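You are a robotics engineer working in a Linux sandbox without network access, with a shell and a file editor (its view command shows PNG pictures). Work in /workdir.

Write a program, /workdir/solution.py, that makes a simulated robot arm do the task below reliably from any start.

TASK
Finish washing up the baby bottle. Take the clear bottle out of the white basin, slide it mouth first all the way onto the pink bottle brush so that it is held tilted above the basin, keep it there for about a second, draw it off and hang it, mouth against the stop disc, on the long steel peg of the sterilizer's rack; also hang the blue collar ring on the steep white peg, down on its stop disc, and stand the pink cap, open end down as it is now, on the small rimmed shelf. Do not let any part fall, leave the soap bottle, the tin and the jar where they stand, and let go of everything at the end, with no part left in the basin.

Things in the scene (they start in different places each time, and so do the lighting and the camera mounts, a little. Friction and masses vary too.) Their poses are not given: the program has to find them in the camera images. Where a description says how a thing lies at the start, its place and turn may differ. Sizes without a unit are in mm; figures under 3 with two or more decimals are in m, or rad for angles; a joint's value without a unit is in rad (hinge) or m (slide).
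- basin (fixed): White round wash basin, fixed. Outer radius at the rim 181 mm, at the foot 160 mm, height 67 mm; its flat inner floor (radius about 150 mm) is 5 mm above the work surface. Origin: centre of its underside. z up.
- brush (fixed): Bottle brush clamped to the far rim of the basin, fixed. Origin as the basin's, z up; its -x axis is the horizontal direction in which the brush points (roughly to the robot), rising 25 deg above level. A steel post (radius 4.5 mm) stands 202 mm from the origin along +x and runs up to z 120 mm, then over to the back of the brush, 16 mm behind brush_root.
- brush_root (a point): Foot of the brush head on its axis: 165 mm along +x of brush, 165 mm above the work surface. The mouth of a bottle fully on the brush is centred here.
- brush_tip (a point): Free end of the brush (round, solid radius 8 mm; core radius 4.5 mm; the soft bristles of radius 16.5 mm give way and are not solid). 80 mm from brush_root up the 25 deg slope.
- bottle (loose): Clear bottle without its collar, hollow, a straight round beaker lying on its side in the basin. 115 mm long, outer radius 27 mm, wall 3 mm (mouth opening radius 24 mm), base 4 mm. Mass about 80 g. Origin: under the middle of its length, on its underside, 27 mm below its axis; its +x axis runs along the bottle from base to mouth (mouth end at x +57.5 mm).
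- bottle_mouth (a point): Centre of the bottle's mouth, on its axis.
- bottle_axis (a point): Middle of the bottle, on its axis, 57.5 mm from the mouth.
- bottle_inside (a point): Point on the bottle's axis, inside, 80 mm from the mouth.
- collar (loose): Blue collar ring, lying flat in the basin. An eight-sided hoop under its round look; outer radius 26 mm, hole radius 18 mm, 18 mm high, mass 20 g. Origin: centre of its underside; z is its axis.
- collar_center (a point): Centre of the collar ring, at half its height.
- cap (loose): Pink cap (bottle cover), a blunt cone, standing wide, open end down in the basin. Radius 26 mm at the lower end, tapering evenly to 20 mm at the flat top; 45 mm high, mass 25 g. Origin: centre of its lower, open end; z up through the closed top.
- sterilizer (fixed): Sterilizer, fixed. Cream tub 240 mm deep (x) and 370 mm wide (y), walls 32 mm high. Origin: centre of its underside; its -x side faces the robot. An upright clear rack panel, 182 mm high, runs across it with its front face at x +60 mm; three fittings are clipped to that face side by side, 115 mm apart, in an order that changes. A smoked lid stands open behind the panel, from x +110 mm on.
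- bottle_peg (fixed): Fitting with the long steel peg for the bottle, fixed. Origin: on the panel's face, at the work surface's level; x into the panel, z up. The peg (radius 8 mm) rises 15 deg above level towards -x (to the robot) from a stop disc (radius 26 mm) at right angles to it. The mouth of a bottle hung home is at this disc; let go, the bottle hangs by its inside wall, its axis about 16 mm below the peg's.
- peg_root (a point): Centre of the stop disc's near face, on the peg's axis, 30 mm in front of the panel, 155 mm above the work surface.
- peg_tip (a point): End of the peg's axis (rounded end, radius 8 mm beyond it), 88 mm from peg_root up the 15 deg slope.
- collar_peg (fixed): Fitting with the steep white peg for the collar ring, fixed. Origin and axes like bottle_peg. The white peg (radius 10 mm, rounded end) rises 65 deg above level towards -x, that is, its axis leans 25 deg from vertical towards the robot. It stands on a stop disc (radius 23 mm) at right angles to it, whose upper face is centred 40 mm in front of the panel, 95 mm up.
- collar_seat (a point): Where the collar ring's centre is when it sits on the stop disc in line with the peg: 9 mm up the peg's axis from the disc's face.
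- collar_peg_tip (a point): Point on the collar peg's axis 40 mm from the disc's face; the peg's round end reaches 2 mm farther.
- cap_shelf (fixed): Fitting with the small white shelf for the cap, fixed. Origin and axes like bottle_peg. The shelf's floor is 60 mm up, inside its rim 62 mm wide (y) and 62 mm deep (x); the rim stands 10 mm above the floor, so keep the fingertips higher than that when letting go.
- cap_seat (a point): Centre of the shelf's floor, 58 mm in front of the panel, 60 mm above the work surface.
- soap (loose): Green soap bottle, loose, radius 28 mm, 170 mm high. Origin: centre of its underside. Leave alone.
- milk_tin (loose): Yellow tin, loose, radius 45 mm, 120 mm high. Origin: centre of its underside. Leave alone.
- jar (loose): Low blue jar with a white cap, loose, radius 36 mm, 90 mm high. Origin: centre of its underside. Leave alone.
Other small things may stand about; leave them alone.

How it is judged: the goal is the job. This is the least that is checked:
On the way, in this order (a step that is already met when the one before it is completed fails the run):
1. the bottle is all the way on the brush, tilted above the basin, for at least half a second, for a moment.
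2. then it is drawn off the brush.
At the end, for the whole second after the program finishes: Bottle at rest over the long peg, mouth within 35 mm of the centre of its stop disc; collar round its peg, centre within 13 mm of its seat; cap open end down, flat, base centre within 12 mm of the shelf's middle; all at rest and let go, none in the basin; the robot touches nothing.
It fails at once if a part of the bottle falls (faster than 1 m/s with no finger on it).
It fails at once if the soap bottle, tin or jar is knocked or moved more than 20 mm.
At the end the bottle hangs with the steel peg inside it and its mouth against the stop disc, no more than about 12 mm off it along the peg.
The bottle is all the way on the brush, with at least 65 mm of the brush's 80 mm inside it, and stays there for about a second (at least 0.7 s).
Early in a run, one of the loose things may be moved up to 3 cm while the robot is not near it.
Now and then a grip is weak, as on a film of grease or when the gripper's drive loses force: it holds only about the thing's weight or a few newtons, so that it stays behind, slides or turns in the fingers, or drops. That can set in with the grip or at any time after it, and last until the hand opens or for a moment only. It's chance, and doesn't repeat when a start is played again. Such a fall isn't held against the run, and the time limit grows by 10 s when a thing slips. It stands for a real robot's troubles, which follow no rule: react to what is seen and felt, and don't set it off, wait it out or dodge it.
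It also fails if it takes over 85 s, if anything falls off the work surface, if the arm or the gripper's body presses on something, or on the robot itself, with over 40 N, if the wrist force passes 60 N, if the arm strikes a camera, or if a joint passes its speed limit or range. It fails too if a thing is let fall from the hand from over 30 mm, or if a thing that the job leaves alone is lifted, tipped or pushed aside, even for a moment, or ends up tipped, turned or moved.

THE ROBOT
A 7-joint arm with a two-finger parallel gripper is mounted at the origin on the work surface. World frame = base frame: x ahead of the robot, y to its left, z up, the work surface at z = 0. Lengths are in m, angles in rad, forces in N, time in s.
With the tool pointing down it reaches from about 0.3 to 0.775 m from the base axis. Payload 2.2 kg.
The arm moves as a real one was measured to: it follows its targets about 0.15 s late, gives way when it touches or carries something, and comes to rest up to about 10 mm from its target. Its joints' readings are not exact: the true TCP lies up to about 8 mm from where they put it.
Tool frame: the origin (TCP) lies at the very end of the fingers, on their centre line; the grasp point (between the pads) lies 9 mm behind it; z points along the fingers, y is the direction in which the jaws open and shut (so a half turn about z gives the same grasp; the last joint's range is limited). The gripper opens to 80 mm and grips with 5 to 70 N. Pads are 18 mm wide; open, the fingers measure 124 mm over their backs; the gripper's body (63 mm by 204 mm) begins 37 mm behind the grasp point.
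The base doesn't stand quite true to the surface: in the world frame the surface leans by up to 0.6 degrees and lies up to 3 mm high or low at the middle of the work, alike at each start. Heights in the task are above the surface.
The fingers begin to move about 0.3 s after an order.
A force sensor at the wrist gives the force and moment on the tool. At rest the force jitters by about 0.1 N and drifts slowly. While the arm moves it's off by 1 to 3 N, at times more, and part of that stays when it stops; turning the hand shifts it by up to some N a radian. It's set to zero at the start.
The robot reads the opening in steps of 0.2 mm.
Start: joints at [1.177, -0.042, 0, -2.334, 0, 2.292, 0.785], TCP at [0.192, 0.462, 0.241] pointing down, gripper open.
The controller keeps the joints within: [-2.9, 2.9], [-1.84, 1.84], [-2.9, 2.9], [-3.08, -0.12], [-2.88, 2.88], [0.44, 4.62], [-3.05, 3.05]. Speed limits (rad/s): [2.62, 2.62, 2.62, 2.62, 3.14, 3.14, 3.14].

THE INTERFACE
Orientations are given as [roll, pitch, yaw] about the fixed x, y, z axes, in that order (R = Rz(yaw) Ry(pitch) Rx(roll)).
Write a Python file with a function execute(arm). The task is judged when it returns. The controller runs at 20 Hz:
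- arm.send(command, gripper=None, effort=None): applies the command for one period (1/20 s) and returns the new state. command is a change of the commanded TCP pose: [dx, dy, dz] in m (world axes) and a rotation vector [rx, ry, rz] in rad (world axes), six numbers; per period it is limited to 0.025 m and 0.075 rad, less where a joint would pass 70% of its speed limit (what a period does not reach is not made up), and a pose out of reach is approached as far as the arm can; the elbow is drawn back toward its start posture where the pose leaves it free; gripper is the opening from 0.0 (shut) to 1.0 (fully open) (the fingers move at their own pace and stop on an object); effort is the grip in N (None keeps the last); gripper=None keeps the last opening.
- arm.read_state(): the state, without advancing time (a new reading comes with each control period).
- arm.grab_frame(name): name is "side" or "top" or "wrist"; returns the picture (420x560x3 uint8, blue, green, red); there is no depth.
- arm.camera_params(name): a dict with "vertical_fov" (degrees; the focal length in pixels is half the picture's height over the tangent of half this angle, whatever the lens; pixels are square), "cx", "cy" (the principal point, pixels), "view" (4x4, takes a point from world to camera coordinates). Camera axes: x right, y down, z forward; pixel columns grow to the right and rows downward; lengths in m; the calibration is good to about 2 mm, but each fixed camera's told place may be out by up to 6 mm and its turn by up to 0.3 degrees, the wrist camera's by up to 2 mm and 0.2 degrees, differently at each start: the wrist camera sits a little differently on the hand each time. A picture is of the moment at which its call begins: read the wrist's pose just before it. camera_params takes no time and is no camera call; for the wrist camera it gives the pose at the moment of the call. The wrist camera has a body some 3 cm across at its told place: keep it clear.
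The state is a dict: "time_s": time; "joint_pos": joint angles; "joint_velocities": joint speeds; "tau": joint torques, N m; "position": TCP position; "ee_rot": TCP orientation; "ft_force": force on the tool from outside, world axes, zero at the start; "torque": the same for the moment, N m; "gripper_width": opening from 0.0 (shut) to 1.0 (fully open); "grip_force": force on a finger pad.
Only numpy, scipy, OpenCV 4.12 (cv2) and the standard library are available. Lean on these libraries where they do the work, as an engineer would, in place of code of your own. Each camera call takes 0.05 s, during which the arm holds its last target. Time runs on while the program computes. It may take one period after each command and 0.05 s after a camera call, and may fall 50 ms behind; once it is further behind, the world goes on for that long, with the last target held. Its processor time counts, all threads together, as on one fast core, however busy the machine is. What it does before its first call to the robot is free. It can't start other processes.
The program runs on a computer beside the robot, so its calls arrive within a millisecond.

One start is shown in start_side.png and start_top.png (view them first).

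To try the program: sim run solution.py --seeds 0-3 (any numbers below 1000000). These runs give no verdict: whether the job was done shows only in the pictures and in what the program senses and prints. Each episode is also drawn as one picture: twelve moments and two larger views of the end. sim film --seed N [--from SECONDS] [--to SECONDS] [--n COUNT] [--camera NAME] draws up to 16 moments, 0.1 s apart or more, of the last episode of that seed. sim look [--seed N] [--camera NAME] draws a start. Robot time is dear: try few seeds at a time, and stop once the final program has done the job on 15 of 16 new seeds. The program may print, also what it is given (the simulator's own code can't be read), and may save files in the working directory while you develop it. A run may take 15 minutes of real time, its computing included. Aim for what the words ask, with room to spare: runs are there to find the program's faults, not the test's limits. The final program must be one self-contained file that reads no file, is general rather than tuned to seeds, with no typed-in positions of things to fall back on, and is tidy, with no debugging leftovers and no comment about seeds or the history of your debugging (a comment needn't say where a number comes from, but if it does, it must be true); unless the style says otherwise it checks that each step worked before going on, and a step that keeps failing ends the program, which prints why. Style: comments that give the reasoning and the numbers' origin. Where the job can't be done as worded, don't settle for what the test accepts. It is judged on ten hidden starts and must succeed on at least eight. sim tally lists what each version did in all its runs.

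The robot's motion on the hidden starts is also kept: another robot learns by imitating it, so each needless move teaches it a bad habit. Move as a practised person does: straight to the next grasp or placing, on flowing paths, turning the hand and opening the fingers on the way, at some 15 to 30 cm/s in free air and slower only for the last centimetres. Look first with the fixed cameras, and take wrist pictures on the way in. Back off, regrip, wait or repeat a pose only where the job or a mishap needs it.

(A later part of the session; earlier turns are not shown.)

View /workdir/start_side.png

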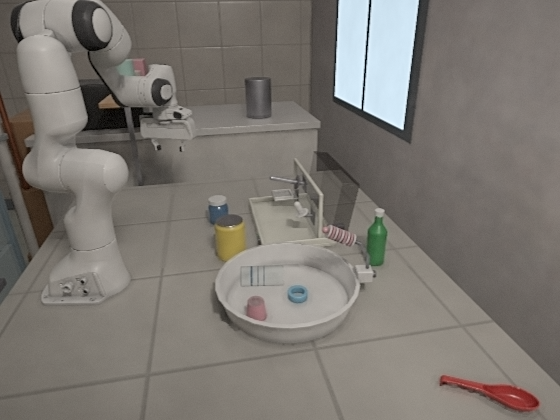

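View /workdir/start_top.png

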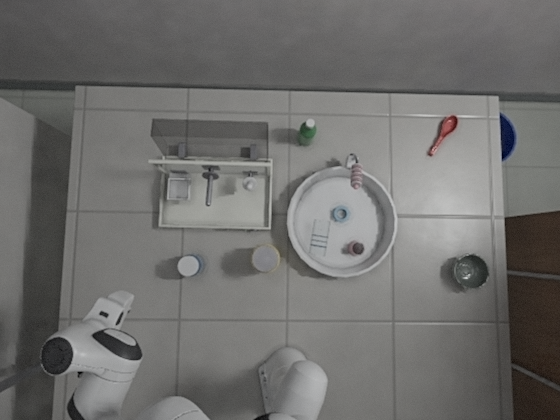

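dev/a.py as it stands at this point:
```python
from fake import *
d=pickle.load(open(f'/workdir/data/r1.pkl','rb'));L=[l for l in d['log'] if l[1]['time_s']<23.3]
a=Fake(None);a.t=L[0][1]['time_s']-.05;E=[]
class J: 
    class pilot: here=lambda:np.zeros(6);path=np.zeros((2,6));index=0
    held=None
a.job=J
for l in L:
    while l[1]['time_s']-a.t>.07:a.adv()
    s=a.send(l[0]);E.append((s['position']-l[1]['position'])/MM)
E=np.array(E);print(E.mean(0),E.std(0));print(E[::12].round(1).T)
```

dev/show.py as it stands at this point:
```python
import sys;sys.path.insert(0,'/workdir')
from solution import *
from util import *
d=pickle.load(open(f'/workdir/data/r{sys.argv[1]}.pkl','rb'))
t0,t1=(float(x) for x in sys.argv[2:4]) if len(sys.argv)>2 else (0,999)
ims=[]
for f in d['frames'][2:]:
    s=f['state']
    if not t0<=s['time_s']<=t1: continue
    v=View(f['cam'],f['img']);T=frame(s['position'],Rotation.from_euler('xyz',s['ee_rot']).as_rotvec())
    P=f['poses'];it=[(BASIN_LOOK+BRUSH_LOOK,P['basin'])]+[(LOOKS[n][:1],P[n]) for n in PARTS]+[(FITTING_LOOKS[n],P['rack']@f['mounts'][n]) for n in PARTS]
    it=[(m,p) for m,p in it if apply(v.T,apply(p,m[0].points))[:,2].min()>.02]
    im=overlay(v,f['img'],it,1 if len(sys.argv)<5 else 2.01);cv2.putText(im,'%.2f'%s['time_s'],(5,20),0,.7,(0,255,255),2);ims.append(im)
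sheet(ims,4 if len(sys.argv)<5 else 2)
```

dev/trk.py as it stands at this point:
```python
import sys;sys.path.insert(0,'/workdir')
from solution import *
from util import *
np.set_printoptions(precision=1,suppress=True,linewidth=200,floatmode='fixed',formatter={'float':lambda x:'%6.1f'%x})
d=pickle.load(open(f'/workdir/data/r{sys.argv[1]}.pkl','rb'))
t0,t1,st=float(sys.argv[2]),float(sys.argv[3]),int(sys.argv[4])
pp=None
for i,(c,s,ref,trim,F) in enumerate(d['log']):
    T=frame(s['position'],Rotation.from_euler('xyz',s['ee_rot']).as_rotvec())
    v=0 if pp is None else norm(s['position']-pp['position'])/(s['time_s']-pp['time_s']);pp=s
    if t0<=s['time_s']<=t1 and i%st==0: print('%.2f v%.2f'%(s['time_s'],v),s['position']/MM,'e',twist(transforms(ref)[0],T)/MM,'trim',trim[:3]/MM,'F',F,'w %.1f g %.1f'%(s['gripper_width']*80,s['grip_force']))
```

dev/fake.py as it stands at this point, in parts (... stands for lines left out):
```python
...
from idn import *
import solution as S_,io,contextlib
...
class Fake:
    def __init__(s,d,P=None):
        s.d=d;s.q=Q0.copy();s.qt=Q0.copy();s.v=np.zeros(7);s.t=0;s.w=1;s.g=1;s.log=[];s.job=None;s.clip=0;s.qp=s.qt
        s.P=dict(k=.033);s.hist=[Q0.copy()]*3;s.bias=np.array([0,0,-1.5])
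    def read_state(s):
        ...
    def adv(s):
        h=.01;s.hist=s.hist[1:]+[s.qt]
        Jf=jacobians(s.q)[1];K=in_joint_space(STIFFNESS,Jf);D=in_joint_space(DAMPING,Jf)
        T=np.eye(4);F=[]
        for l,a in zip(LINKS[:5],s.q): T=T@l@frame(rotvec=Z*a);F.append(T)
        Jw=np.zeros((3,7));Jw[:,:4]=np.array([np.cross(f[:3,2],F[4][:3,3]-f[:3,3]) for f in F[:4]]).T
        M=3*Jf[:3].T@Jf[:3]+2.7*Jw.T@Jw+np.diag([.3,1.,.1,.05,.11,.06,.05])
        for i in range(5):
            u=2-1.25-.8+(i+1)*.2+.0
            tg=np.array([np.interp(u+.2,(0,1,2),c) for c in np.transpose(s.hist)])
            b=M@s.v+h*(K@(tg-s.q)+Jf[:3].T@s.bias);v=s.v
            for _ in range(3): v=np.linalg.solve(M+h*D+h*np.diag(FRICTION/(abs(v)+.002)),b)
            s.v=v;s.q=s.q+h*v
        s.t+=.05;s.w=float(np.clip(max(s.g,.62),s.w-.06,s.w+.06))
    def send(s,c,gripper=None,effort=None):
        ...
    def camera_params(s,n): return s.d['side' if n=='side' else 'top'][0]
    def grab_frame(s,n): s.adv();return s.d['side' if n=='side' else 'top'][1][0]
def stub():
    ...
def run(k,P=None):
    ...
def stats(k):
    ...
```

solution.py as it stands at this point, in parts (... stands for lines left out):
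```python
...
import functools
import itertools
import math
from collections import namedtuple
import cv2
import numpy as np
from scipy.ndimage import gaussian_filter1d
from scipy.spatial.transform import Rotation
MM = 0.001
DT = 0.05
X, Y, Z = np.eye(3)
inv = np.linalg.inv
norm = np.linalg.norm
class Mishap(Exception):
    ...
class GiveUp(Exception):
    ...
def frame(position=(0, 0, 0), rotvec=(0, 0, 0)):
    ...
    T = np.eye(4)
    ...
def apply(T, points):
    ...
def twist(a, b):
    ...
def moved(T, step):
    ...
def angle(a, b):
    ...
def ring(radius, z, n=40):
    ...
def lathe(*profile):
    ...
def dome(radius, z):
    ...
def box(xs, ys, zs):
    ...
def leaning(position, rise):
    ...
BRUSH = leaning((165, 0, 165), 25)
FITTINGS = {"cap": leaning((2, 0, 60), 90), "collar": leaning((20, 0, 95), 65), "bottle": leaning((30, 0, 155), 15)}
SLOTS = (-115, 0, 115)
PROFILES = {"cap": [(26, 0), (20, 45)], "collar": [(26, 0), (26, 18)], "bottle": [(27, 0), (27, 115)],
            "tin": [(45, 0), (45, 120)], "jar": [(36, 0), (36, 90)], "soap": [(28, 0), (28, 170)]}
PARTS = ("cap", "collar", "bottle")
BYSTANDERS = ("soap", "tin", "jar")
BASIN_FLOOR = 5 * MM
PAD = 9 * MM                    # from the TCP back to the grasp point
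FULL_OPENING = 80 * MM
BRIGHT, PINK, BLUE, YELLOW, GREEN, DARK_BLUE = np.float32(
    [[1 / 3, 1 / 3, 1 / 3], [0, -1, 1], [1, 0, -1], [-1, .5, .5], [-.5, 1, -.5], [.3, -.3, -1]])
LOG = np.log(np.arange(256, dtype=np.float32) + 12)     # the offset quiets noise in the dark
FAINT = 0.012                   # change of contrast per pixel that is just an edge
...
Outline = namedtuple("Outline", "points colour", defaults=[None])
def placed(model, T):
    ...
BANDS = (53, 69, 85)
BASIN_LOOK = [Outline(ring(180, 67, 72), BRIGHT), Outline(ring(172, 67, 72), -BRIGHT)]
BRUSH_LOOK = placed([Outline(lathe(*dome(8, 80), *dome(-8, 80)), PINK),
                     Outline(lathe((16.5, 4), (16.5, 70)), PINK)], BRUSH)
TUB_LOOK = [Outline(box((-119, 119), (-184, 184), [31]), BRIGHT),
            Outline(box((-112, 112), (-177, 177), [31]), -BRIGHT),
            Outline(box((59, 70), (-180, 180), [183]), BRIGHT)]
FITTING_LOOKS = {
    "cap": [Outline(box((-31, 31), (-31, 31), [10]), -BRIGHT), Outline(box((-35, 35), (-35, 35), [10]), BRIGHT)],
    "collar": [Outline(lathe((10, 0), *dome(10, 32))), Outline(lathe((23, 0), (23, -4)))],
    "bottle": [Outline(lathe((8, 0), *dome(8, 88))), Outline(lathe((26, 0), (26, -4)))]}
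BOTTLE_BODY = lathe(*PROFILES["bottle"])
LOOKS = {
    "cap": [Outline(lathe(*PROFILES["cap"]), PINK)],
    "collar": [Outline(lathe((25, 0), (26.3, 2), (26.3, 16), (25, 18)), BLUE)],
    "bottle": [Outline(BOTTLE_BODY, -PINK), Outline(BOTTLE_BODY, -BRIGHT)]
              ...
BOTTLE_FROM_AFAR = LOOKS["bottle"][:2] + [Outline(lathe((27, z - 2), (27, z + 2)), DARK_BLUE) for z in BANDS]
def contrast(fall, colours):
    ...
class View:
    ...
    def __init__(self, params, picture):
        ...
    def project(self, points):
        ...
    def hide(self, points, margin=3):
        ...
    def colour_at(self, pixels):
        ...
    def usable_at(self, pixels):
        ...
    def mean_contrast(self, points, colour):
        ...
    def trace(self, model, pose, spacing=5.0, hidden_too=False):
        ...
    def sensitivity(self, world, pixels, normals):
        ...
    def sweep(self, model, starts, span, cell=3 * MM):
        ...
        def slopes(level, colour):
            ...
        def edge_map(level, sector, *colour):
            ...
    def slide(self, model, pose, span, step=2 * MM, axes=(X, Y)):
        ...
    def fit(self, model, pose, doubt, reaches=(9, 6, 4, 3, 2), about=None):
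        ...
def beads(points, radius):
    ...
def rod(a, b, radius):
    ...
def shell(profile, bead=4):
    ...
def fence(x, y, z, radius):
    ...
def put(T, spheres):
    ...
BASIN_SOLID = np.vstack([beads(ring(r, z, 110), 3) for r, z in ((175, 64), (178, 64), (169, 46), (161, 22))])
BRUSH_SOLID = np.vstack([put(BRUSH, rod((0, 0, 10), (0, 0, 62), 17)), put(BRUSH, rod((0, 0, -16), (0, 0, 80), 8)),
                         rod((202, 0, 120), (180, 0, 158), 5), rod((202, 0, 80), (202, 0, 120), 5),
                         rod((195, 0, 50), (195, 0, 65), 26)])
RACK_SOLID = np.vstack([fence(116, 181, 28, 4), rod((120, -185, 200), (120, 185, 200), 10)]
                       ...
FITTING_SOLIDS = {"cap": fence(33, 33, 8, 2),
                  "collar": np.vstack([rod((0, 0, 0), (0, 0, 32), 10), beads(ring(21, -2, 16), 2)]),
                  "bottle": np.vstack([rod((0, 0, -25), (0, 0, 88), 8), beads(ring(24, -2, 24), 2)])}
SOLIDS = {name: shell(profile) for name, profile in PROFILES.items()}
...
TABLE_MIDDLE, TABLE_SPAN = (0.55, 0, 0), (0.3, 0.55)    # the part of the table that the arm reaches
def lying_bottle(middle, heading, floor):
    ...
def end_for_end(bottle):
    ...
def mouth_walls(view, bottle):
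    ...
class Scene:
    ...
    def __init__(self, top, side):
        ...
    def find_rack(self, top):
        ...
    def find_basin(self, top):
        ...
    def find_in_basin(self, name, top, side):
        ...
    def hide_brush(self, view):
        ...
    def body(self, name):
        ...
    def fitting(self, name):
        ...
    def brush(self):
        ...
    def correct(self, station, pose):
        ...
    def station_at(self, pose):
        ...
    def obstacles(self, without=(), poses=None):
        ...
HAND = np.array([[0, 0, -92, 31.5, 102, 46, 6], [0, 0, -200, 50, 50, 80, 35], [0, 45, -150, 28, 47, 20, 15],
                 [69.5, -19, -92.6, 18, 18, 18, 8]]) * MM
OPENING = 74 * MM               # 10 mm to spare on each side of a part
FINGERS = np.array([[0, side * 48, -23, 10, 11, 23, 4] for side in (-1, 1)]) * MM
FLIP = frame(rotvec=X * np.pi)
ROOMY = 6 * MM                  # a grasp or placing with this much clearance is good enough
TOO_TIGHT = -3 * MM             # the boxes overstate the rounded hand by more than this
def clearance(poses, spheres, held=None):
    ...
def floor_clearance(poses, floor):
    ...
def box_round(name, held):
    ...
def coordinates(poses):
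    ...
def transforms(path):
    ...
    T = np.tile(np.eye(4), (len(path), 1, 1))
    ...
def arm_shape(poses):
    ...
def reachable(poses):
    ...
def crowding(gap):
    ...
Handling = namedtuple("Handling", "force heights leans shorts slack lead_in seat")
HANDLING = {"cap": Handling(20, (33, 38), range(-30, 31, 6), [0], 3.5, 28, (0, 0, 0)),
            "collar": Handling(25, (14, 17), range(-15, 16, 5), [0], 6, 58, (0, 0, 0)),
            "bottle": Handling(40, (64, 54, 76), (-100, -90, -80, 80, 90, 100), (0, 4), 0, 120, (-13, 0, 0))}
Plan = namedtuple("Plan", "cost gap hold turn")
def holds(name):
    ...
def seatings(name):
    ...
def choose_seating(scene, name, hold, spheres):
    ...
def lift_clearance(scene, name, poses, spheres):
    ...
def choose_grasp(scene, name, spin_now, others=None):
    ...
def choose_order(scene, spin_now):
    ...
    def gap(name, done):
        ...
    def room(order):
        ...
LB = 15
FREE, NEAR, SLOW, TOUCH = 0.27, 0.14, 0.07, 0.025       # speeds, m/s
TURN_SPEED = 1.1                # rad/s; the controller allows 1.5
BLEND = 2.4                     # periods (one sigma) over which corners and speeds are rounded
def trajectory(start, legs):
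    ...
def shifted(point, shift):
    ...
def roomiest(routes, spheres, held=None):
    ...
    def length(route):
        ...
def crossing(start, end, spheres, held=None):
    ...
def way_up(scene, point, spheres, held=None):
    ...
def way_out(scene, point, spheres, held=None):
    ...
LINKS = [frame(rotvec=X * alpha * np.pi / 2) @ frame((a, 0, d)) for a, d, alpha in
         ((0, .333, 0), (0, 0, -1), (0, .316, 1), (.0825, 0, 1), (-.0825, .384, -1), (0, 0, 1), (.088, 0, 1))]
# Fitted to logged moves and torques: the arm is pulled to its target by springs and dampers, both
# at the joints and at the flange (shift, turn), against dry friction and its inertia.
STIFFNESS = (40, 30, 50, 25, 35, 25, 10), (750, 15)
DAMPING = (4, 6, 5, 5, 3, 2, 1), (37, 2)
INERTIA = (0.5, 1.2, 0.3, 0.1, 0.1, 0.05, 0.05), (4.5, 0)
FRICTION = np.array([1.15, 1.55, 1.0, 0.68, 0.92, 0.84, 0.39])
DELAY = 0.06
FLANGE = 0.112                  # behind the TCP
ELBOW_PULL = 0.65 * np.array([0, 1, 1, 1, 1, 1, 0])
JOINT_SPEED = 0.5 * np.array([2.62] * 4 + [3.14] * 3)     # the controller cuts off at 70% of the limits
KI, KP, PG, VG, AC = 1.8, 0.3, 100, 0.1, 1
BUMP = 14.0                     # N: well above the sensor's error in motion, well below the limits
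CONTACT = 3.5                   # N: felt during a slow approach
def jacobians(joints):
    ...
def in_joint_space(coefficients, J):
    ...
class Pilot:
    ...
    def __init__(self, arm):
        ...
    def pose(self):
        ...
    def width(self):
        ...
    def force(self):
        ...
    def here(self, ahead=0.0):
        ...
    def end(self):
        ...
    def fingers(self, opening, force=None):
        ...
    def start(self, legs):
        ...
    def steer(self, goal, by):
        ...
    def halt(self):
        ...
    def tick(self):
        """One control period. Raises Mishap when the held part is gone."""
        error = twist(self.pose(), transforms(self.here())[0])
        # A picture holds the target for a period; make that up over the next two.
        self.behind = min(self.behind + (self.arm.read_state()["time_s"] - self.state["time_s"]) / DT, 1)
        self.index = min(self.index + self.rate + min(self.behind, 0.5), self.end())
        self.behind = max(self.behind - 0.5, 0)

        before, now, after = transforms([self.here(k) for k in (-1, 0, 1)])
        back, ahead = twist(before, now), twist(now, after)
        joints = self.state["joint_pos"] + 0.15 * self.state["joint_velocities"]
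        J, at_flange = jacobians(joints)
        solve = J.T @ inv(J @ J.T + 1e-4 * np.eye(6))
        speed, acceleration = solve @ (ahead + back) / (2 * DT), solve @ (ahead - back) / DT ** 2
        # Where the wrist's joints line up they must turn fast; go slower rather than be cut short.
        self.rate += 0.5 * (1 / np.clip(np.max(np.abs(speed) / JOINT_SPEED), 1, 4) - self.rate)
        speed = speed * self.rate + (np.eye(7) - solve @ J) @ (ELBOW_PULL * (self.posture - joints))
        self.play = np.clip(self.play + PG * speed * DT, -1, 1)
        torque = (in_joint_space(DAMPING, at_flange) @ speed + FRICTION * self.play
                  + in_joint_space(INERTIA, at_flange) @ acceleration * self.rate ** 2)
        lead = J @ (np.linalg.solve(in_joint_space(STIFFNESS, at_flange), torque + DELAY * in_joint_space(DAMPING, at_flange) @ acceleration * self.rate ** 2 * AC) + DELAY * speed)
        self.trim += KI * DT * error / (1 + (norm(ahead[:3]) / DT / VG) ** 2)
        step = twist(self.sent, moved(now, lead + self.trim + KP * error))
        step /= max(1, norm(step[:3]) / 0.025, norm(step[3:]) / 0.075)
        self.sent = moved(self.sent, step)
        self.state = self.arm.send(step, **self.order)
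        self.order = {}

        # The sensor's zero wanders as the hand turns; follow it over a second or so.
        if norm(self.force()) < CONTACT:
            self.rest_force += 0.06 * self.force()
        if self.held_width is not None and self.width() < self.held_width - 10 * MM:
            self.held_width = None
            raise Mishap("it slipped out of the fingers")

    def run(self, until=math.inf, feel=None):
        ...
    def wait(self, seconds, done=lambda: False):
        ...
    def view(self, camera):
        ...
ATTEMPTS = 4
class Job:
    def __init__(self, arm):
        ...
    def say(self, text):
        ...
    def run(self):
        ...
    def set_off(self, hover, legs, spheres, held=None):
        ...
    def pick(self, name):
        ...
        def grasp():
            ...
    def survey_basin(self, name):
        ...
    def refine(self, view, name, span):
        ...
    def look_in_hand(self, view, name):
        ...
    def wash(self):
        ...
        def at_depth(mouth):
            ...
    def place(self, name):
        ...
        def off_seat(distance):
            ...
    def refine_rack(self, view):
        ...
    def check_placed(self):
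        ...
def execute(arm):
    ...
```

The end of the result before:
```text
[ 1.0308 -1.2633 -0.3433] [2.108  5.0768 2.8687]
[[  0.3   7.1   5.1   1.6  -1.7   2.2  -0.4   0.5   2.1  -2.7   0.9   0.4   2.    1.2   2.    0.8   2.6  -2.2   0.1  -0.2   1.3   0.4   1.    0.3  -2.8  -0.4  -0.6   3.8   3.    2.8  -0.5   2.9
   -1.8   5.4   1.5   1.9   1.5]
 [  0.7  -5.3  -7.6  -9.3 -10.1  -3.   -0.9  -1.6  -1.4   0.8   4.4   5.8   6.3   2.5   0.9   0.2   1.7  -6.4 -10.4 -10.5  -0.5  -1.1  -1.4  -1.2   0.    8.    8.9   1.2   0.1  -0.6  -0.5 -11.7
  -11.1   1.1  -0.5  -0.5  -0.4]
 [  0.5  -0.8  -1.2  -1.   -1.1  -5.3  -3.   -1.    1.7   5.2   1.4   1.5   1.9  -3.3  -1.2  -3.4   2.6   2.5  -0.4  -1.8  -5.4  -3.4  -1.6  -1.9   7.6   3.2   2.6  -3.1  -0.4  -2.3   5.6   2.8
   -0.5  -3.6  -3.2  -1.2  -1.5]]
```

```bash
cd /workdir; sed -i 's/\[Q0.copy()\]\*3/[Q0.copy()]*5/; s/u=2-1.25-.8+(i+1)\*.2+.0/u=4-DL-1+(i+1)*.2/; s/np.interp(u+.2,(0,1,2),c)/np.interp(u,range(5),c)/; s/^VL=/import os;DL=float(os.environ.get("DL",1.5))\nVL=/' dev/fake.py; for d in 1.25 1.5 1.75 2; do DL=$d python3 dev/a.py | head -1; done; DL=1.5 python3 dev/a.py
```

```text
[ 0.6759 -0.7491 -0.1907] [1.2645 2.3104 1.5643]
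[ 0.4535 -0.4287 -0.0926] [1.0829 0.9653 1.1589]
[ 0.2311 -0.1091  0.0067] [1.3364 1.7211 1.467 ]
[0.0081 0.21   0.1081] [1.8535 3.38   2.2042]
[ 0.4535 -0.4287 -0.0926] [1.0829 0.9653 1.1589]
[[ 0.3  0.4  0.3 -0.1 -0.4 -0.1  0.4  0.7  0.8 -1.   0.5 -0.2  0.1  1.   2.1 -0.1  2.5 -0.4  1.   0.1  0.8  0.8  1.   0.3 -1.3 -1.1 -0.7  1.3  1.4  2.6  1.7 -1.   0.2  0.8  1.9  1.5  1.5]
 [ 0.7 -0.2 -0.6 -0.8 -1.2 -0.8 -0.4 -1.  -1.3 -1.1 -0.1  0.3  0.5  1.8  1.6  0.5  1.3 -0.4 -1.  -1.9 -1.9 -1.6 -1.4 -1.1 -0.7  0.1  0.2  1.2  0.9 -0.3  0.3 -1.1 -1.4 -0.9 -0.6 -0.4 -0.4]
 [ 0.5 -0.1 -0.1  0.4  0.1 -0.2 -0.1 -1.  -0.5  1.3 -0.1  1.1  1.   1.2  0.2 -3.9 -0.6  2.4  1.7  0.2 -1.4 -1.2 -1.6 -2.   0.6  0.2  1.1  1.5  1.2 -2.4  0.4  1.8 -0.1 -0.7 -1.1 -1.5 -1.5]]
```

```bash
cd /workdir; cat > dev/tune.py <<'E'
from fake import *
from multiprocessing import Pool
stub()
def ev(arg):
    k,P=arg
    for n,v in P.items(): setattr(S_,n,v)
    a,j=run(k);e=np.array([norm(l[2][:3]) for l in a.log]);near=np.array([l[4]<.03 for l in a.log]);r=np.array([norm(l[2][3:]) for l in a.log])
    u=np.array([l[8] for l in a.log])
    return np.sqrt(np.mean(e[near]**2))/MM,e[near].max()/MM,np.sqrt(np.mean(e**2))/MM,e.max()/MM,np.sqrt(np.mean(r[near]**2))/MM,a.clip,np.sqrt(np.mean(np.diff(u,axis=0)**2))/MM
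if __name__=='__main__':
    base=eval(sys.argv[1]);var=eval(sys.argv[2])
    with Pool(4) as p:
        for ch in [{}]+[{n:v} for n in var for v in var[n]]:
            print(ch,np.mean(p.map(ev,[(k,base|ch) for k in (0,1,5,7)]),0).round(2),flush=True)
E
time OPENBLAS_NUM_THREADS=1 python3 dev/tune.py "dict(KI=1.8,KP=.3,PG=100,VG=.1,AC=1,DELAY=.07)" "dict(KI=[1,3],KP=[0,.7,1.2],PG=[30,300,1000],VG=[.05,1],AC=[0],DELAY=[.06,.08])"
```

```text
{} [ 2.19  6.96  3.74 13.2   5.7   0.89  3.01]
{'KI': 1} [ 2.    6.3   3.54 12.57  5.48  0.89  3.  ]
{'KI': 3} [ 2.49  7.91  4.07 14.45  5.88  0.91  3.02]
{'KP': 0} [ 2.02  7.39  3.95 13.81  6.78  0.89  2.94]
{'KP': 0.7} [ 3.84  8.6   4.51 13.37  7.19  0.97  3.58]
multiprocessing.pool.RemoteTraceback: 
"""
Traceback (most recent call last):
  File "/workdir/dev/tune.py", line 7, in ev
    a,j=run(k);e=np.array([norm(l[2][:3]) for l in a.log]);near=np.array([l[4]<.03 for l in a.log]);r=np.array([norm(l[2][3:]) for l in a.log])
        ~~~^^^
  File "/workdir/dev/fake.py", line 40, in run
    with contextlib.redirect_stdout(io.StringIO()): j.run()
                                                    ~~~~~^^
  File "/workdir/solution.py", line 891, in run
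    self.place(name)
    ~~~~~~~~~~^^^^^^
  File "/workdir/solution.py", line 1008, in place
    raise Mishap("it sits too far askew in the fingers")
solution.Mishap: it sits too far askew in the fingers
"""

The above exception was the direct cause of the following exception:

Traceback (most recent call last):
  File "/workdir/dev/tune.py", line 14, in <module>
    print(ch,np.mean(p.map(ev,[(k,base|ch) for k in (0,1,5,7)]),0).round(2),flush=True)
                     ~~~~~^^^^^^^^^^^^^^^^^^^^^^^^^^^^^^^^^^^^^
solution.Mishap: it sits too far askew in the fingers

real	0m30.544s
user	1m34.687s
sys	0m2.675s
```

```bash
cd /workdir; wc -l solution.py; grep -n "^def \|^class " solution.py | awk -F'[ (]' '{print $2}' | sort | uniq -d; cat > dev/a.py <<'E'
from fake import *
stub()
S_.DELAY=.07;S_.KP=.2;S_.KI=1
a,j=run(1)
np.set_printoptions(formatter={'float':lambda x:'%6.1f'%x})
for l,m in zip(a.log[:220:2],a.log[1:221:2]): print('%.2f'%l[0],l[5][:3,3]/MM,'v',(m[5]-l[5])[:3,3]/MM/(m[0]-l[0]),'e',l[2]/MM,'%.2f'%l[7])
E
python3 dev/a.py
```

```text
1061 solution.py
0.15 [ 191.8  461.5  241.0] v [  -0.4   -1.4   -1.9] e [  -0.2   -0.2   -0.3   -0.8    0.3   -0.2] 0.10
0.25 [ 191.8  461.3  240.8] v [  10.4   -8.4   -4.1] e [  -1.2    0.3   -0.4   -1.5   -0.0   -2.9] 0.34
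0.35 [ 194.2  459.6  240.2] v [  83.0  -53.7  -16.8] e [  -3.4    1.7   -0.4   -4.0   -1.4   -4.5] 0.54
0.45 [ 205.3  452.4  238.0] v [ 191.5 -124.5  -33.8] e [  -3.4    1.8   -0.9  -10.1   -2.3   -1.0] 0.62
0.55 [ 226.4  438.7  234.5] v [ 246.9 -165.4  -35.8] e [  -0.1   -0.0   -1.9   -8.7    3.1    0.3] 0.54
0.65 [ 250.9  422.0  231.1] v [ 228.5 -163.2  -29.8] e [   3.3   -2.5   -2.3   -3.0    6.7    1.9] 0.53
0.75 [ 272.7  406.1  228.3] v [ 187.6 -148.9  -22.4] e [   3.4   -2.9   -1.8   -0.5    5.4    2.9] 0.55
0.85 [ 290.9  391.1  226.0] v [ 174.5 -160.0  -26.4] e [   0.9   -1.2   -0.9    0.1    3.5    3.6] 0.58
0.95 [ 308.5  374.3  223.2] v [ 183.4 -192.4  -33.7] e [  -1.0    0.3   -0.5   -0.1    3.2    3.8] 0.57
1.05 [ 327.1  354.5  219.8] v [ 191.1 -211.0  -34.1] e [  -0.9   -0.3   -0.6   -0.2    3.3    3.3] 0.57
1.15 [ 346.2  333.4  216.4] v [ 184.2 -209.2  -32.4] e [   0.3   -1.5   -0.7    0.6    1.7    2.4] 0.56
1.25 [ 364.0  312.5  213.1] v [ 154.9 -213.1  -35.0] e [   1.6   -1.6   -0.7    1.3   -1.5    1.8] 0.56
1.35 [ 378.6  290.8  209.6] v [ 127.7 -224.6  -32.2] e [   1.1   -1.3   -0.9   -1.4   -0.2    2.2] 0.57
1.45 [ 391.2  268.1  206.5] v [ 125.4 -233.2  -30.0] e [   0.0   -1.0   -0.7   -3.7    3.1    2.8] 0.57
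1.55 [ 403.7  244.6  203.4] v [ 120.0 -242.5  -33.3] e [  -0.4   -1.2   -0.4   -3.1    3.6    2.7] 0.56
1.65 [ 415.4  220.2  200.1] v [ 103.3 -247.9  -35.2] e [  -0.3   -1.6   -0.5   -2.1    3.1    2.3] 0.55
1.75 [ 425.1  195.3  196.5] v [  82.1 -251.5  -34.5] e [  -0.3   -1.7   -0.6   -1.6    3.0    2.3] 0.55
1.85 [ 433.0  170.0  193.1] v [  70.1 -254.5  -32.7] e [  -0.7   -1.6   -0.6   -1.3    3.1    2.4] 0.55
1.95 [ 439.8  144.5  189.9] v [  63.5 -257.9  -32.3] e [  -1.0   -1.4   -0.5   -0.9    2.7    2.4] 0.54
2.05 [ 445.9  118.6  186.6] v [  47.6 -261.6  -34.2] e [  -0.8   -1.3   -0.3   -0.6    2.4    2.2] 0.54
2.15 [ 450.0   92.4  183.1] v [  23.9 -264.1  -36.0] e [  -0.5   -1.2   -0.4   -0.3    2.6    2.0] 0.53
2.25 [ 452.0   66.0  179.6] v [   9.3 -264.6  -34.9] e [  -0.8   -1.0   -0.5    0.5    3.0    1.7] 0.53
2.35 [ 452.7   39.5  176.1] v [   2.5 -264.1  -33.3] e [  -1.1   -0.8   -0.5    1.9    2.7    1.1] 0.52
2.45 [ 452.7   13.2  172.8] v [ -12.8 -261.0  -34.3] e [  -0.8   -0.5   -0.4    3.5    1.8    0.2] 0.51
2.55 [ 450.8  -12.8  169.3] v [ -35.4 -256.1  -36.5] e [  -0.4   -0.0   -0.4    6.2    0.9   -1.2] 0.49
2.65 [ 446.9  -38.3  165.6] v [ -48.8 -254.4  -39.0] e [  -0.5    0.5   -0.5    9.8   -0.4   -2.5] 0.42
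2.75 [ 441.9  -63.5  161.5] v [ -46.6 -231.2  -48.9] e [  -1.1   -0.6   -0.1    8.4   -1.2    0.3] 0.25
2.85 [ 437.6  -84.9  156.1] v [ -37.3 -149.8  -75.3] e [  -2.0   -3.3    1.0    4.3    0.3    4.4] 0.19
2.95 [ 433.9  -97.2  147.7] v [ -18.5  -42.8 -112.5] e [  -3.7   -5.1    2.4    1.8   10.3    7.0] 0.38
3.05 [ 434.3  -99.2  135.2] v [  44.5   40.1 -154.1] e [  -2.7   -3.3    2.5   -5.7   14.0    9.5] 0.17
3.15 [ 438.3  -94.7  119.3] v [  19.7   31.4 -169.2] e [   1.6    1.9    0.2   -4.6    4.5    4.7] 0.16
3.25 [ 439.4  -93.0  102.5] v [  -9.8  -20.5 -154.8] e [   2.7    3.6   -2.7   -1.6    1.9    1.6] 0.14
3.35 [ 438.2  -95.7   87.8] v [ -12.1  -25.8 -112.7] e [   1.4    1.0   -4.3   -1.3    3.0    0.3] 0.11
3.50 [ 436.8  -98.7   72.8] v [   2.7    4.7  -55.7] e [   0.0   -2.0   -3.1   -0.7    2.9   -0.7] 0.12
3.60 [ 437.3  -97.6   67.5] v [   6.6   22.2  -53.0] e [   0.5   -0.9   -0.1    0.7    0.3   -0.4] 0.11
3.70 [ 437.7  -95.5   61.8] v [  -2.3   11.0  -70.5] e [   1.0    1.1    1.5    2.2   -2.0    0.4] 0.11
3.80 [ 437.3  -94.9   54.3] v [  -9.1   -6.0  -84.0] e [   0.5    1.8    1.0    2.0   -2.0    0.4] 0.09
3.90 [ 436.4  -95.7   45.9] v [  -5.2  -10.6  -80.4] e [  -0.4    0.9   -0.6    1.0   -0.8   -0.2] 0.08
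4.00 [ 436.1  -96.6   38.3] v [   2.8   -3.3  -58.6] e [  -0.7    0.0   -2.2    0.4   -0.1   -0.6] 0.06
4.10 [ 436.5  -96.7   33.3] v [   7.1    4.7  -24.1] e [  -0.3   -0.1   -3.0    1.2   -0.5   -0.7] 0.06
4.20 [ 437.2  -96.2   31.7] v [   9.0    4.0    0.2] e [   0.5    0.5   -2.5    3.3   -2.3   -0.8] 0.08
4.30 [ 438.1  -95.9   31.7] v [   4.9   -1.2    0.4] e [   1.3    0.7   -1.9    5.0   -4.4   -1.1] 0.09
4.40 [ 438.4  -96.2   31.7] v [  -2.5   -8.8   -1.2] e [   1.6    0.4   -1.8    5.0   -5.1    0.2] 0.07
4.50 [ 438.1  -97.2   31.6] v [  -2.5   -7.8   -0.7] e [   1.3   -0.5   -2.2    1.2   -3.2    4.5] 0.09
4.60 [ 438.0  -97.8   31.6] v [   6.3   -1.7   11.1] e [   1.2   -1.1   -3.6   -4.2   -0.7    3.3] 0.24
4.70 [ 439.3  -97.9   33.9] v [  25.0    0.9   73.5] e [   2.5   -1.3   -6.1   -8.6   -3.1    0.8] 0.29
4.80 [ 440.9  -97.3   43.7] v [ -11.0   17.7  165.5] e [   4.1   -0.7   -5.7   -7.8   -6.5   -0.6] 0.23
4.90 [ 439.5  -95.7   61.7] v [ -17.2    5.7  211.4] e [   2.7    0.9   -1.2    1.0    1.2   -1.2] 0.27
5.00 [ 437.7  -95.5   83.2] v [ -18.2   -2.1  223.3] e [   1.0    1.2    2.9    4.2    2.4   -1.4] 0.30
5.10 [ 436.0  -95.6  105.9] v [  -5.0    6.7  237.4] e [  -0.8    0.9    4.1    3.7    0.5   -0.9] 0.24
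5.25 [ 435.6  -94.2  139.9] v [   8.5   28.9  175.2] e [  -2.9   -0.3    3.7    5.3   -1.5    8.1] 0.67
5.35 [ 437.7  -89.9  156.4] v [  62.1   84.8  134.0] e [  -4.2   -2.1    2.2    6.7    0.6   11.3] 0.65
5.45 [ 444.7  -80.2  168.6] v [  75.7  132.3   88.8] e [  -3.0   -2.4    2.5    1.2    4.5    4.3] 0.60
5.55 [ 451.9  -66.2  176.7] v [  83.1  152.6   58.2] e [  -3.0   -1.1    2.6   -5.5   17.8    1.7] 0.55
5.65 [ 461.6  -50.7  182.1] v [ 112.3  162.3   42.6] e [  -0.6    0.7    2.0  -11.3   16.0    0.6] 0.55
5.75 [ 471.9  -34.8  186.0] v [  72.4  146.2   29.9] e [   2.7    2.3    1.2   -6.9    4.3   -3.2] 0.58
5.85 [ 478.4  -20.6  188.8] v [  48.9  134.0   27.0] e [   2.7    1.8    0.3   -2.6    2.0   -4.5] 0.60
5.95 [ 483.1   -7.0  191.6] v [  45.0  146.7   29.4] e [   1.4    0.4    0.0   -2.1    2.7   -4.9] 0.60
6.05 [ 487.6    8.2  194.5] v [  41.8  164.7   26.1] e [   0.3    0.1    0.4   -2.9    1.9   -5.1] 0.60
6.15 [ 491.6   24.8  196.9] v [  39.2  168.5   19.0] e [  -0.7    1.0    0.9   -3.1    0.2   -4.9] 0.61
6.25 [ 495.6   41.5  198.7] v [  40.1  160.3   14.8] e [  -1.3    1.6    1.1   -2.9   -0.9   -4.8] 0.64
6.35 [ 499.6   57.4  200.2] v [  37.3  158.4   14.7] e [  -1.4    1.1    1.0   -3.7   -1.0   -4.6] 0.68
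6.45 [ 503.1   73.4  201.7] v [  29.8  166.1   15.9] e [  -1.2    0.4    1.0   -3.4   -0.3   -5.4] 0.71
6.55 [ 505.9   90.1  203.3] v [  22.3  169.2   16.6] e [  -1.3    0.1    1.2   -2.5    1.0   -6.2] 0.68
6.65 [ 507.9  107.1  204.9] v [  14.6  172.7   15.9] e [  -1.7   -0.1    1.7   -3.7    1.3   -5.9] 0.70
6.75 [ 509.2  124.4  206.4] v [   8.1  173.8    6.1] e [  -2.1   -0.1    2.5   -4.1    0.7   -6.5] 0.67
6.85 [ 510.0  141.8  206.5] v [  10.5  169.7  -13.1] e [  -2.4    0.2    2.6   -3.5    0.1   -7.8] 0.67
6.95 [ 511.1  158.5  204.8] v [  11.0  161.2  -25.2] e [  -1.8    0.5    1.4   -2.8    0.3   -8.4] 0.67
7.05 [ 512.1  174.4  202.2] v [   4.4  154.0  -27.8] e [  -0.9    0.5   -0.1   -2.4    0.8   -8.3] 0.68
7.15 [ 512.3  189.8  199.4] v [  -5.5  149.9  -26.5] e [  -0.3    0.7   -0.9   -2.0    0.9   -8.0] 0.66
7.25 [ 511.6  204.5  196.8] v [ -10.8  136.9  -26.9] e [  -0.2    1.2   -0.9   -1.3    0.7   -7.8] 0.59
7.35 [ 510.5  217.6  194.0] v [ -10.5  113.6  -34.9] e [  -0.2    1.0   -0.3   -0.6    0.3   -7.7] 0.50
7.50 [ 508.7  233.3  187.4] v [ -12.9   74.4  -60.8] e [  -0.6    1.3   -0.3    3.4   -1.4  -15.8] 0.51
7.60 [ 507.6  240.1  180.7] v [ -14.6   63.6 -103.0] e [  -0.4   -3.6    4.3   -0.4    1.4   -1.1] 0.23
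7.70 [ 505.9  246.6  168.8] v [ -19.4   68.4 -155.8] e [  -1.1   -3.2    4.2   -0.3    0.6   -1.0] 0.21
7.80 [ 504.2  253.4  152.8] v [  -6.5   62.7 -163.7] e [  -1.9   -1.1    1.2    0.2    2.1    0.3] 0.18
7.90 [ 503.9  259.3  136.8] v [   4.4   46.6 -143.4] e [  -1.3    0.6   -1.8    1.0    2.8    0.6] 0.15
8.00 [ 504.4  263.5  123.2] v [   4.3   28.4 -111.7] e [  -0.0    1.2   -3.2    1.1    1.5    0.0] 0.10
8.15 [ 504.7  266.4  109.0] v [   1.2    4.7  -54.5] e [   0.8    1.2   -4.5    0.4   -0.8    0.2] 0.13
8.25 [ 504.7  266.6  104.2] v [  -3.8   -5.0  -41.1] e [   1.1    0.5    0.4    0.4   -1.9    0.3] 0.09
8.35 [ 504.2  266.1   99.9] v [  -8.7   -2.8  -48.7] e [   0.6   -0.1    1.9   -0.3   -1.0   -0.3] 0.05
8.45 [ 503.3  265.9   95.0] v [  -7.3    1.2  -46.0] e [  -0.3   -0.3    1.3   -0.7    0.6    0.0] 0.05
8.55 [ 502.8  266.1   90.7] v [   0.1    1.9  -35.3] e [  -0.9   -0.2    0.2   -0.6    1.3    1.0] 0.05
8.65 [ 503.0  266.3   87.4] v [   5.4    1.0  -26.5] e [  -0.7    0.0   -0.5   -0.3    1.1    1.6] 0.04
8.75 [ 503.5  266.3   84.9] v [   4.5    0.5  -22.0] e [  -0.1    0.1   -0.6   -0.2    0.4    2.0] 0.04
8.85 [ 503.9  266.4   82.8] v [   1.2    0.4  -17.0] e [   0.2    0.1   -0.6   -0.3   -0.1    2.4] 0.03
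8.95 [ 504.0  266.4   81.3] v [   0.5    1.0   -8.1] e [   0.3    0.2   -0.6   -0.4   -0.5    2.9] 0.03
9.05 [ 504.0  266.6   80.7] v [   2.0    1.8   -0.7] e [   0.4    0.3   -0.5   -0.2   -1.1    2.7] 0.03
9.15 [ 504.2  266.8   80.7] v [   2.0    1.4   -0.2] e [   0.6    0.5   -0.3    0.6   -1.8    1.7] 0.03
9.25 [ 504.4  266.9   80.6] v [   1.3    0.6   -1.4] e [   0.8    0.6   -0.3    1.2   -2.2    0.7] 0.03
9.35 [ 504.6  266.9   80.5] v [   1.1    0.2   -1.6] e [   0.9    0.7   -0.4    1.4   -2.3    0.3] 0.03
9.45 [ 504.7  266.9   80.4] v [   1.1    0.2   -0.8] e [   1.1    0.7   -0.6    1.4   -2.5    0.2] 0.07
9.55 [ 504.8  267.0   80.4] v [   1.8    1.2    2.5] e [   1.4    0.8   -1.2    1.4   -2.9    0.3] 0.19
9.65 [ 505.0  267.2   81.0] v [   0.6    2.2   33.2] e [   2.6    1.4   -3.3    1.7   -4.1    0.6] 0.42
9.75 [ 504.5  267.1   86.3] v [ -31.5  -14.1  112.8] e [   4.5    2.3   -4.5    4.3   -9.7    1.5] 0.32
9.85 [ 500.1  264.9   98.9] v [ -69.1  -37.7  163.5] e [   3.8    1.6   -2.4    3.2  -10.9    0.9] 0.26
9.95 [ 493.2  261.1  116.2] v [ -59.9  -44.3  192.4] e [   0.8    0.3    1.2   -2.6   -3.5   -1.3] 0.32
10.05 [ 487.8  256.4  135.7] v [ -28.1  -65.4  202.1] e [  -2.0    0.0    4.0   -3.8   -0.2   -2.7] 0.33
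10.15 [ 486.2  248.5  156.0] v [  15.3 -122.2  203.8] e [  -3.1   -0.2    4.6   -2.2    0.5   -4.3] 0.35
10.25 [ 488.2  234.9  175.8] v [  23.1 -171.9  164.5] e [  -2.0   -1.6    4.9   -0.6    0.9   -5.6] 0.46
10.35 [ 490.1  216.6  190.2] v [   6.3 -218.4   78.3] e [  -1.1   -2.2    5.1   -1.0    1.9   -5.1] 0.52
10.45 [ 490.5  193.7  196.1] v [   1.0 -256.1   10.4] e [  -1.5   -2.1    3.1   -3.0    4.3   -2.5] 0.49
10.55 [ 490.9  167.5  196.5] v [  15.2 -270.8   -2.1] e [  -2.0   -2.4   -0.0   -4.6    5.8   -0.2] 0.46
10.65 [ 492.7  140.5  196.4] v [  19.7 -267.8    0.2] e [  -1.7   -2.7   -1.3   -4.8    4.8    0.4] 0.43
10.75 [ 494.6  113.9  196.4] v [  21.7 -261.7   -1.6] e [  -2.2   -2.5   -1.0   -4.3    2.5    1.2] 0.41
10.85 [ 497.0   87.8  196.3] v [  26.2 -258.5    4.9] e [  -2.6   -1.8    0.4   -3.1    1.9    1.8] 0.39
10.95 [ 499.6   61.9  196.7] v [  25.8 -261.9  -10.0] e [  -2.9   -1.0    3.3    0.1    1.4    2.1] 0.41
11.05 [ 502.2   35.6  194.8] v [  24.9 -268.5  -45.4] e [  -2.8   -0.7    4.4    1.2    0.9    2.5] 0.40
11.15 [ 504.5    8.6  189.7] v [  13.3 -269.8  -60.0] e [  -2.1   -0.9    2.8   -0.3    1.7    2.2] 0.39
11.25 [ 505.5  -18.3  183.8] v [   0.5 -267.7  -51.8] e [  -1.4   -1.2    0.4   -1.8    3.0    1.9] 0.38
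```

```bash
cd /workdir; python3 - <<'E'
s=open('solution.py').read()
s=s.replace("self.here(k) for k in (-1, 0, 1)","self.here(k + self.rate * DELAY / DT) for k in (-1, 0, 1)")
s=s.replace("lead = J @ (np.linalg.solve(in_joint_space(STIFFNESS, at_flange), torque + DELAY * in_joint_space(DAMPING, at_flange) @ acceleration * self.rate ** 2 * AC) + DELAY * speed)","lead = J @ np.linalg.solve(in_joint_space(STIFFNESS, at_flange), torque)")
open('solution.py','w').write(s)
E
time OPENBLAS_NUM_THREADS=1 python3 dev/tune.py "dict(KI=1.2,KP=.15,PG=100,VG=.1,DELAY=.07,BLEND=2.4)" "dict(KI=[2],KP=[0,.3],PG=[30,300,1000],VG=[.05,1],DELAY=[.06,.08],BLEND=[3])"
```

```text
{} [1.2  2.92 2.37 9.09 5.19 0.88 2.76]
{'KI': 2} [1.27 3.44 2.47 9.48 5.21 0.88 2.75]
{'KP': 0} [1.22 2.76 2.47 9.32 5.64 0.89 2.8 ]
{'KP': 0.3} [1.26 3.12 2.35 8.77 4.91 0.87 2.78]
{'PG': 30} [ 1.52  4.39  3.3  10.31 10.18  0.88  2.33]
{'PG': 300} [0.95 2.04 1.96 8.29 3.37 0.91 3.53]
{'PG': 1000} [0.86 1.93 1.81 7.88 3.12 0.93 4.8 ]
{'VG': 0.05} [1.17 2.8  2.37 8.93 5.49 0.88 2.76]
{'VG': 1} [1.37 3.55 2.37 9.52 5.13 0.88 2.75]
{'DELAY': 0.06} [1.24 2.9  2.52 7.59 5.33 0.88 2.72]
{'DELAY': 0.08} [ 1.3   3.92  3.04 11.24  5.27  0.89  2.78]
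{'BLEND': 3} [1.17 3.11 2.37 8.69 5.39 0.86 2.41]

real	0m50.122s
user	2m48.525s
sys	0m4.266s
```

```bash
cd /workdir; sed -i 's/^KI, KP, PG, VG, AC = .*/KI, KP, PG, VG = 1.2, 0.15, 220, 0.1/; s/^DELAY = 0.06/DELAY = 0.067/' solution.py; python3 dev/show.py 1 18.9 40; python3 dev/trk.py 1 30 32 2
```

View /workdir/pics/t.png

```text
30.04 v0.15 [ 401.4  348.9  171.6] e [   1.9   -3.6   -4.8   -1.9  -16.0   18.9] trim [   0.0   -4.7    5.4] F [   0.6   -0.2   -1.2] w 53.3 g 40.0
30.14 v0.14 [ 414.1  352.6  167.4] e [   1.9   -2.6   -4.3   -0.8  -11.8   29.4] trim [  -0.3   -4.1    6.3] F [  -0.0    0.3   -1.1] w 53.3 g 40.0
30.24 v0.13 [ 426.6  356.1  165.8] e [   2.2   -1.7   -1.2    2.8   -9.9   35.3] trim [  -0.7   -3.7    6.9] F [  -0.6    0.4   -0.6] w 53.3 g 40.0
30.34 v0.10 [ 436.8  357.8  164.2] e [   2.3   -2.2    1.1    3.2   -7.2   34.9] trim [  -1.1   -3.4    7.0] F [   0.4    0.0    0.8] w 53.3 g 40.0
30.44 v0.05 [ 442.7  358.0  161.9] e [   1.2   -3.5    1.4    0.4   -2.0   31.0] trim [  -1.5   -2.9    6.8] F [   0.6    0.6    0.0] w 53.3 g 40.0
30.54 v0.02 [ 444.8  357.9  159.8] e [  -0.7   -4.4    0.8   -2.2    2.8   29.0] trim [  -1.6   -2.2    6.6] F [   0.6   -0.0   -0.5] w 53.3 g 40.0
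30.64 v0.02 [ 445.8  358.5  158.2] e [  -2.3   -4.4    0.2   -2.6    4.4   28.5] trim [  -1.4   -1.4    6.5] F [  -0.1   -0.4   -0.1] w 53.3 g 40.0
30.74 v0.03 [ 448.0  359.5  156.9] e [  -2.5   -3.9   -0.2   -1.8    3.7   27.4] trim [  -1.0   -0.7    6.5] F [  -0.6   -0.0    0.1] w 53.3 g 40.0
30.84 v0.04 [ 451.1  360.4  155.7] e [  -1.4   -3.4   -0.7   -1.0    1.9   25.5] trim [  -0.5    0.0    6.5] F [  -0.5   -0.6    0.6] w 53.3 g 40.0
30.94 v0.01 [ 451.5  360.6  155.0] e [  -2.4   -3.6   -0.9   -4.0    6.7   25.8] trim [  -0.3    0.6    6.7] F [  -2.1   -0.9    0.9] w 53.3 g 40.0
31.04 v0.01 [ 451.5  360.5  155.3] e [  -3.2   -3.8   -0.2   -6.0    8.5   26.4] trim [   0.2    1.3    6.8] F [  -2.3   -1.2    0.9] w 53.3 g 40.0
31.14 v0.00 [ 451.6  360.5  155.4] e [  -3.4   -3.8    0.0   -7.2    8.3   25.4] trim [   0.8    2.0    6.8] F [  -2.5   -0.8    0.4] w 53.3 g 40.0
31.24 v0.00 [ 451.6  360.7  155.5] e [  -3.4   -3.6    0.0   -8.5    7.6   23.1] trim [   1.4    2.6    6.8] F [  -2.2   -0.5    0.1] w 53.3 g 40.0
31.34 v0.00 [ 451.7  360.9  155.3] e [  -3.3   -3.4   -0.1  -10.1    7.0   20.1] trim [   2.0    3.3    6.8] F [  -2.4   -0.8    0.4] w 53.3 g 40.0
31.44 v0.00 [ 451.7  361.2  155.3] e [  -3.3   -3.1   -0.1  -11.3    6.5   16.9] trim [   2.6    3.9    6.8] F [  -2.7   -0.8    0.4] w 53.3 g 40.0
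31.54 v0.00 [ 451.7  361.4  155.4] e [  -3.3   -2.9   -0.1  -11.2    6.8   13.3] trim [   3.2    4.4    6.8] F [  -2.7   -1.0    0.0] w 53.3 g 40.0
31.64 v0.01 [ 452.2  361.9  155.7] e [  -2.8   -2.4    0.3   -9.4    6.9   10.4] trim [   3.8    4.9    6.8] F [  -2.5   -0.7    0.0] w 55.5 g 0.0
31.74 v0.04 [ 455.7  362.9  157.6] e [   0.8   -1.4    2.2   -5.5    1.5    7.3] trim [   4.1    5.3    6.7] F [   1.6    0.4    0.0] w 64.1 g 0.0
31.84 v0.01 [ 457.4  363.5  158.3] e [   2.3   -0.8    2.7   -2.8   -0.1    4.3] trim [   3.9    5.5    6.3] F [   1.9    0.5    1.0] w 72.1 g 0.0
31.94 v0.02 [ 457.9  364.4  158.8] e [   2.3   -0.0    1.8   -0.3   -0.2    2.7] trim [   3.5    5.7    5.8] F [   1.4    0.6    0.0] w 73.9 g 0.0
```

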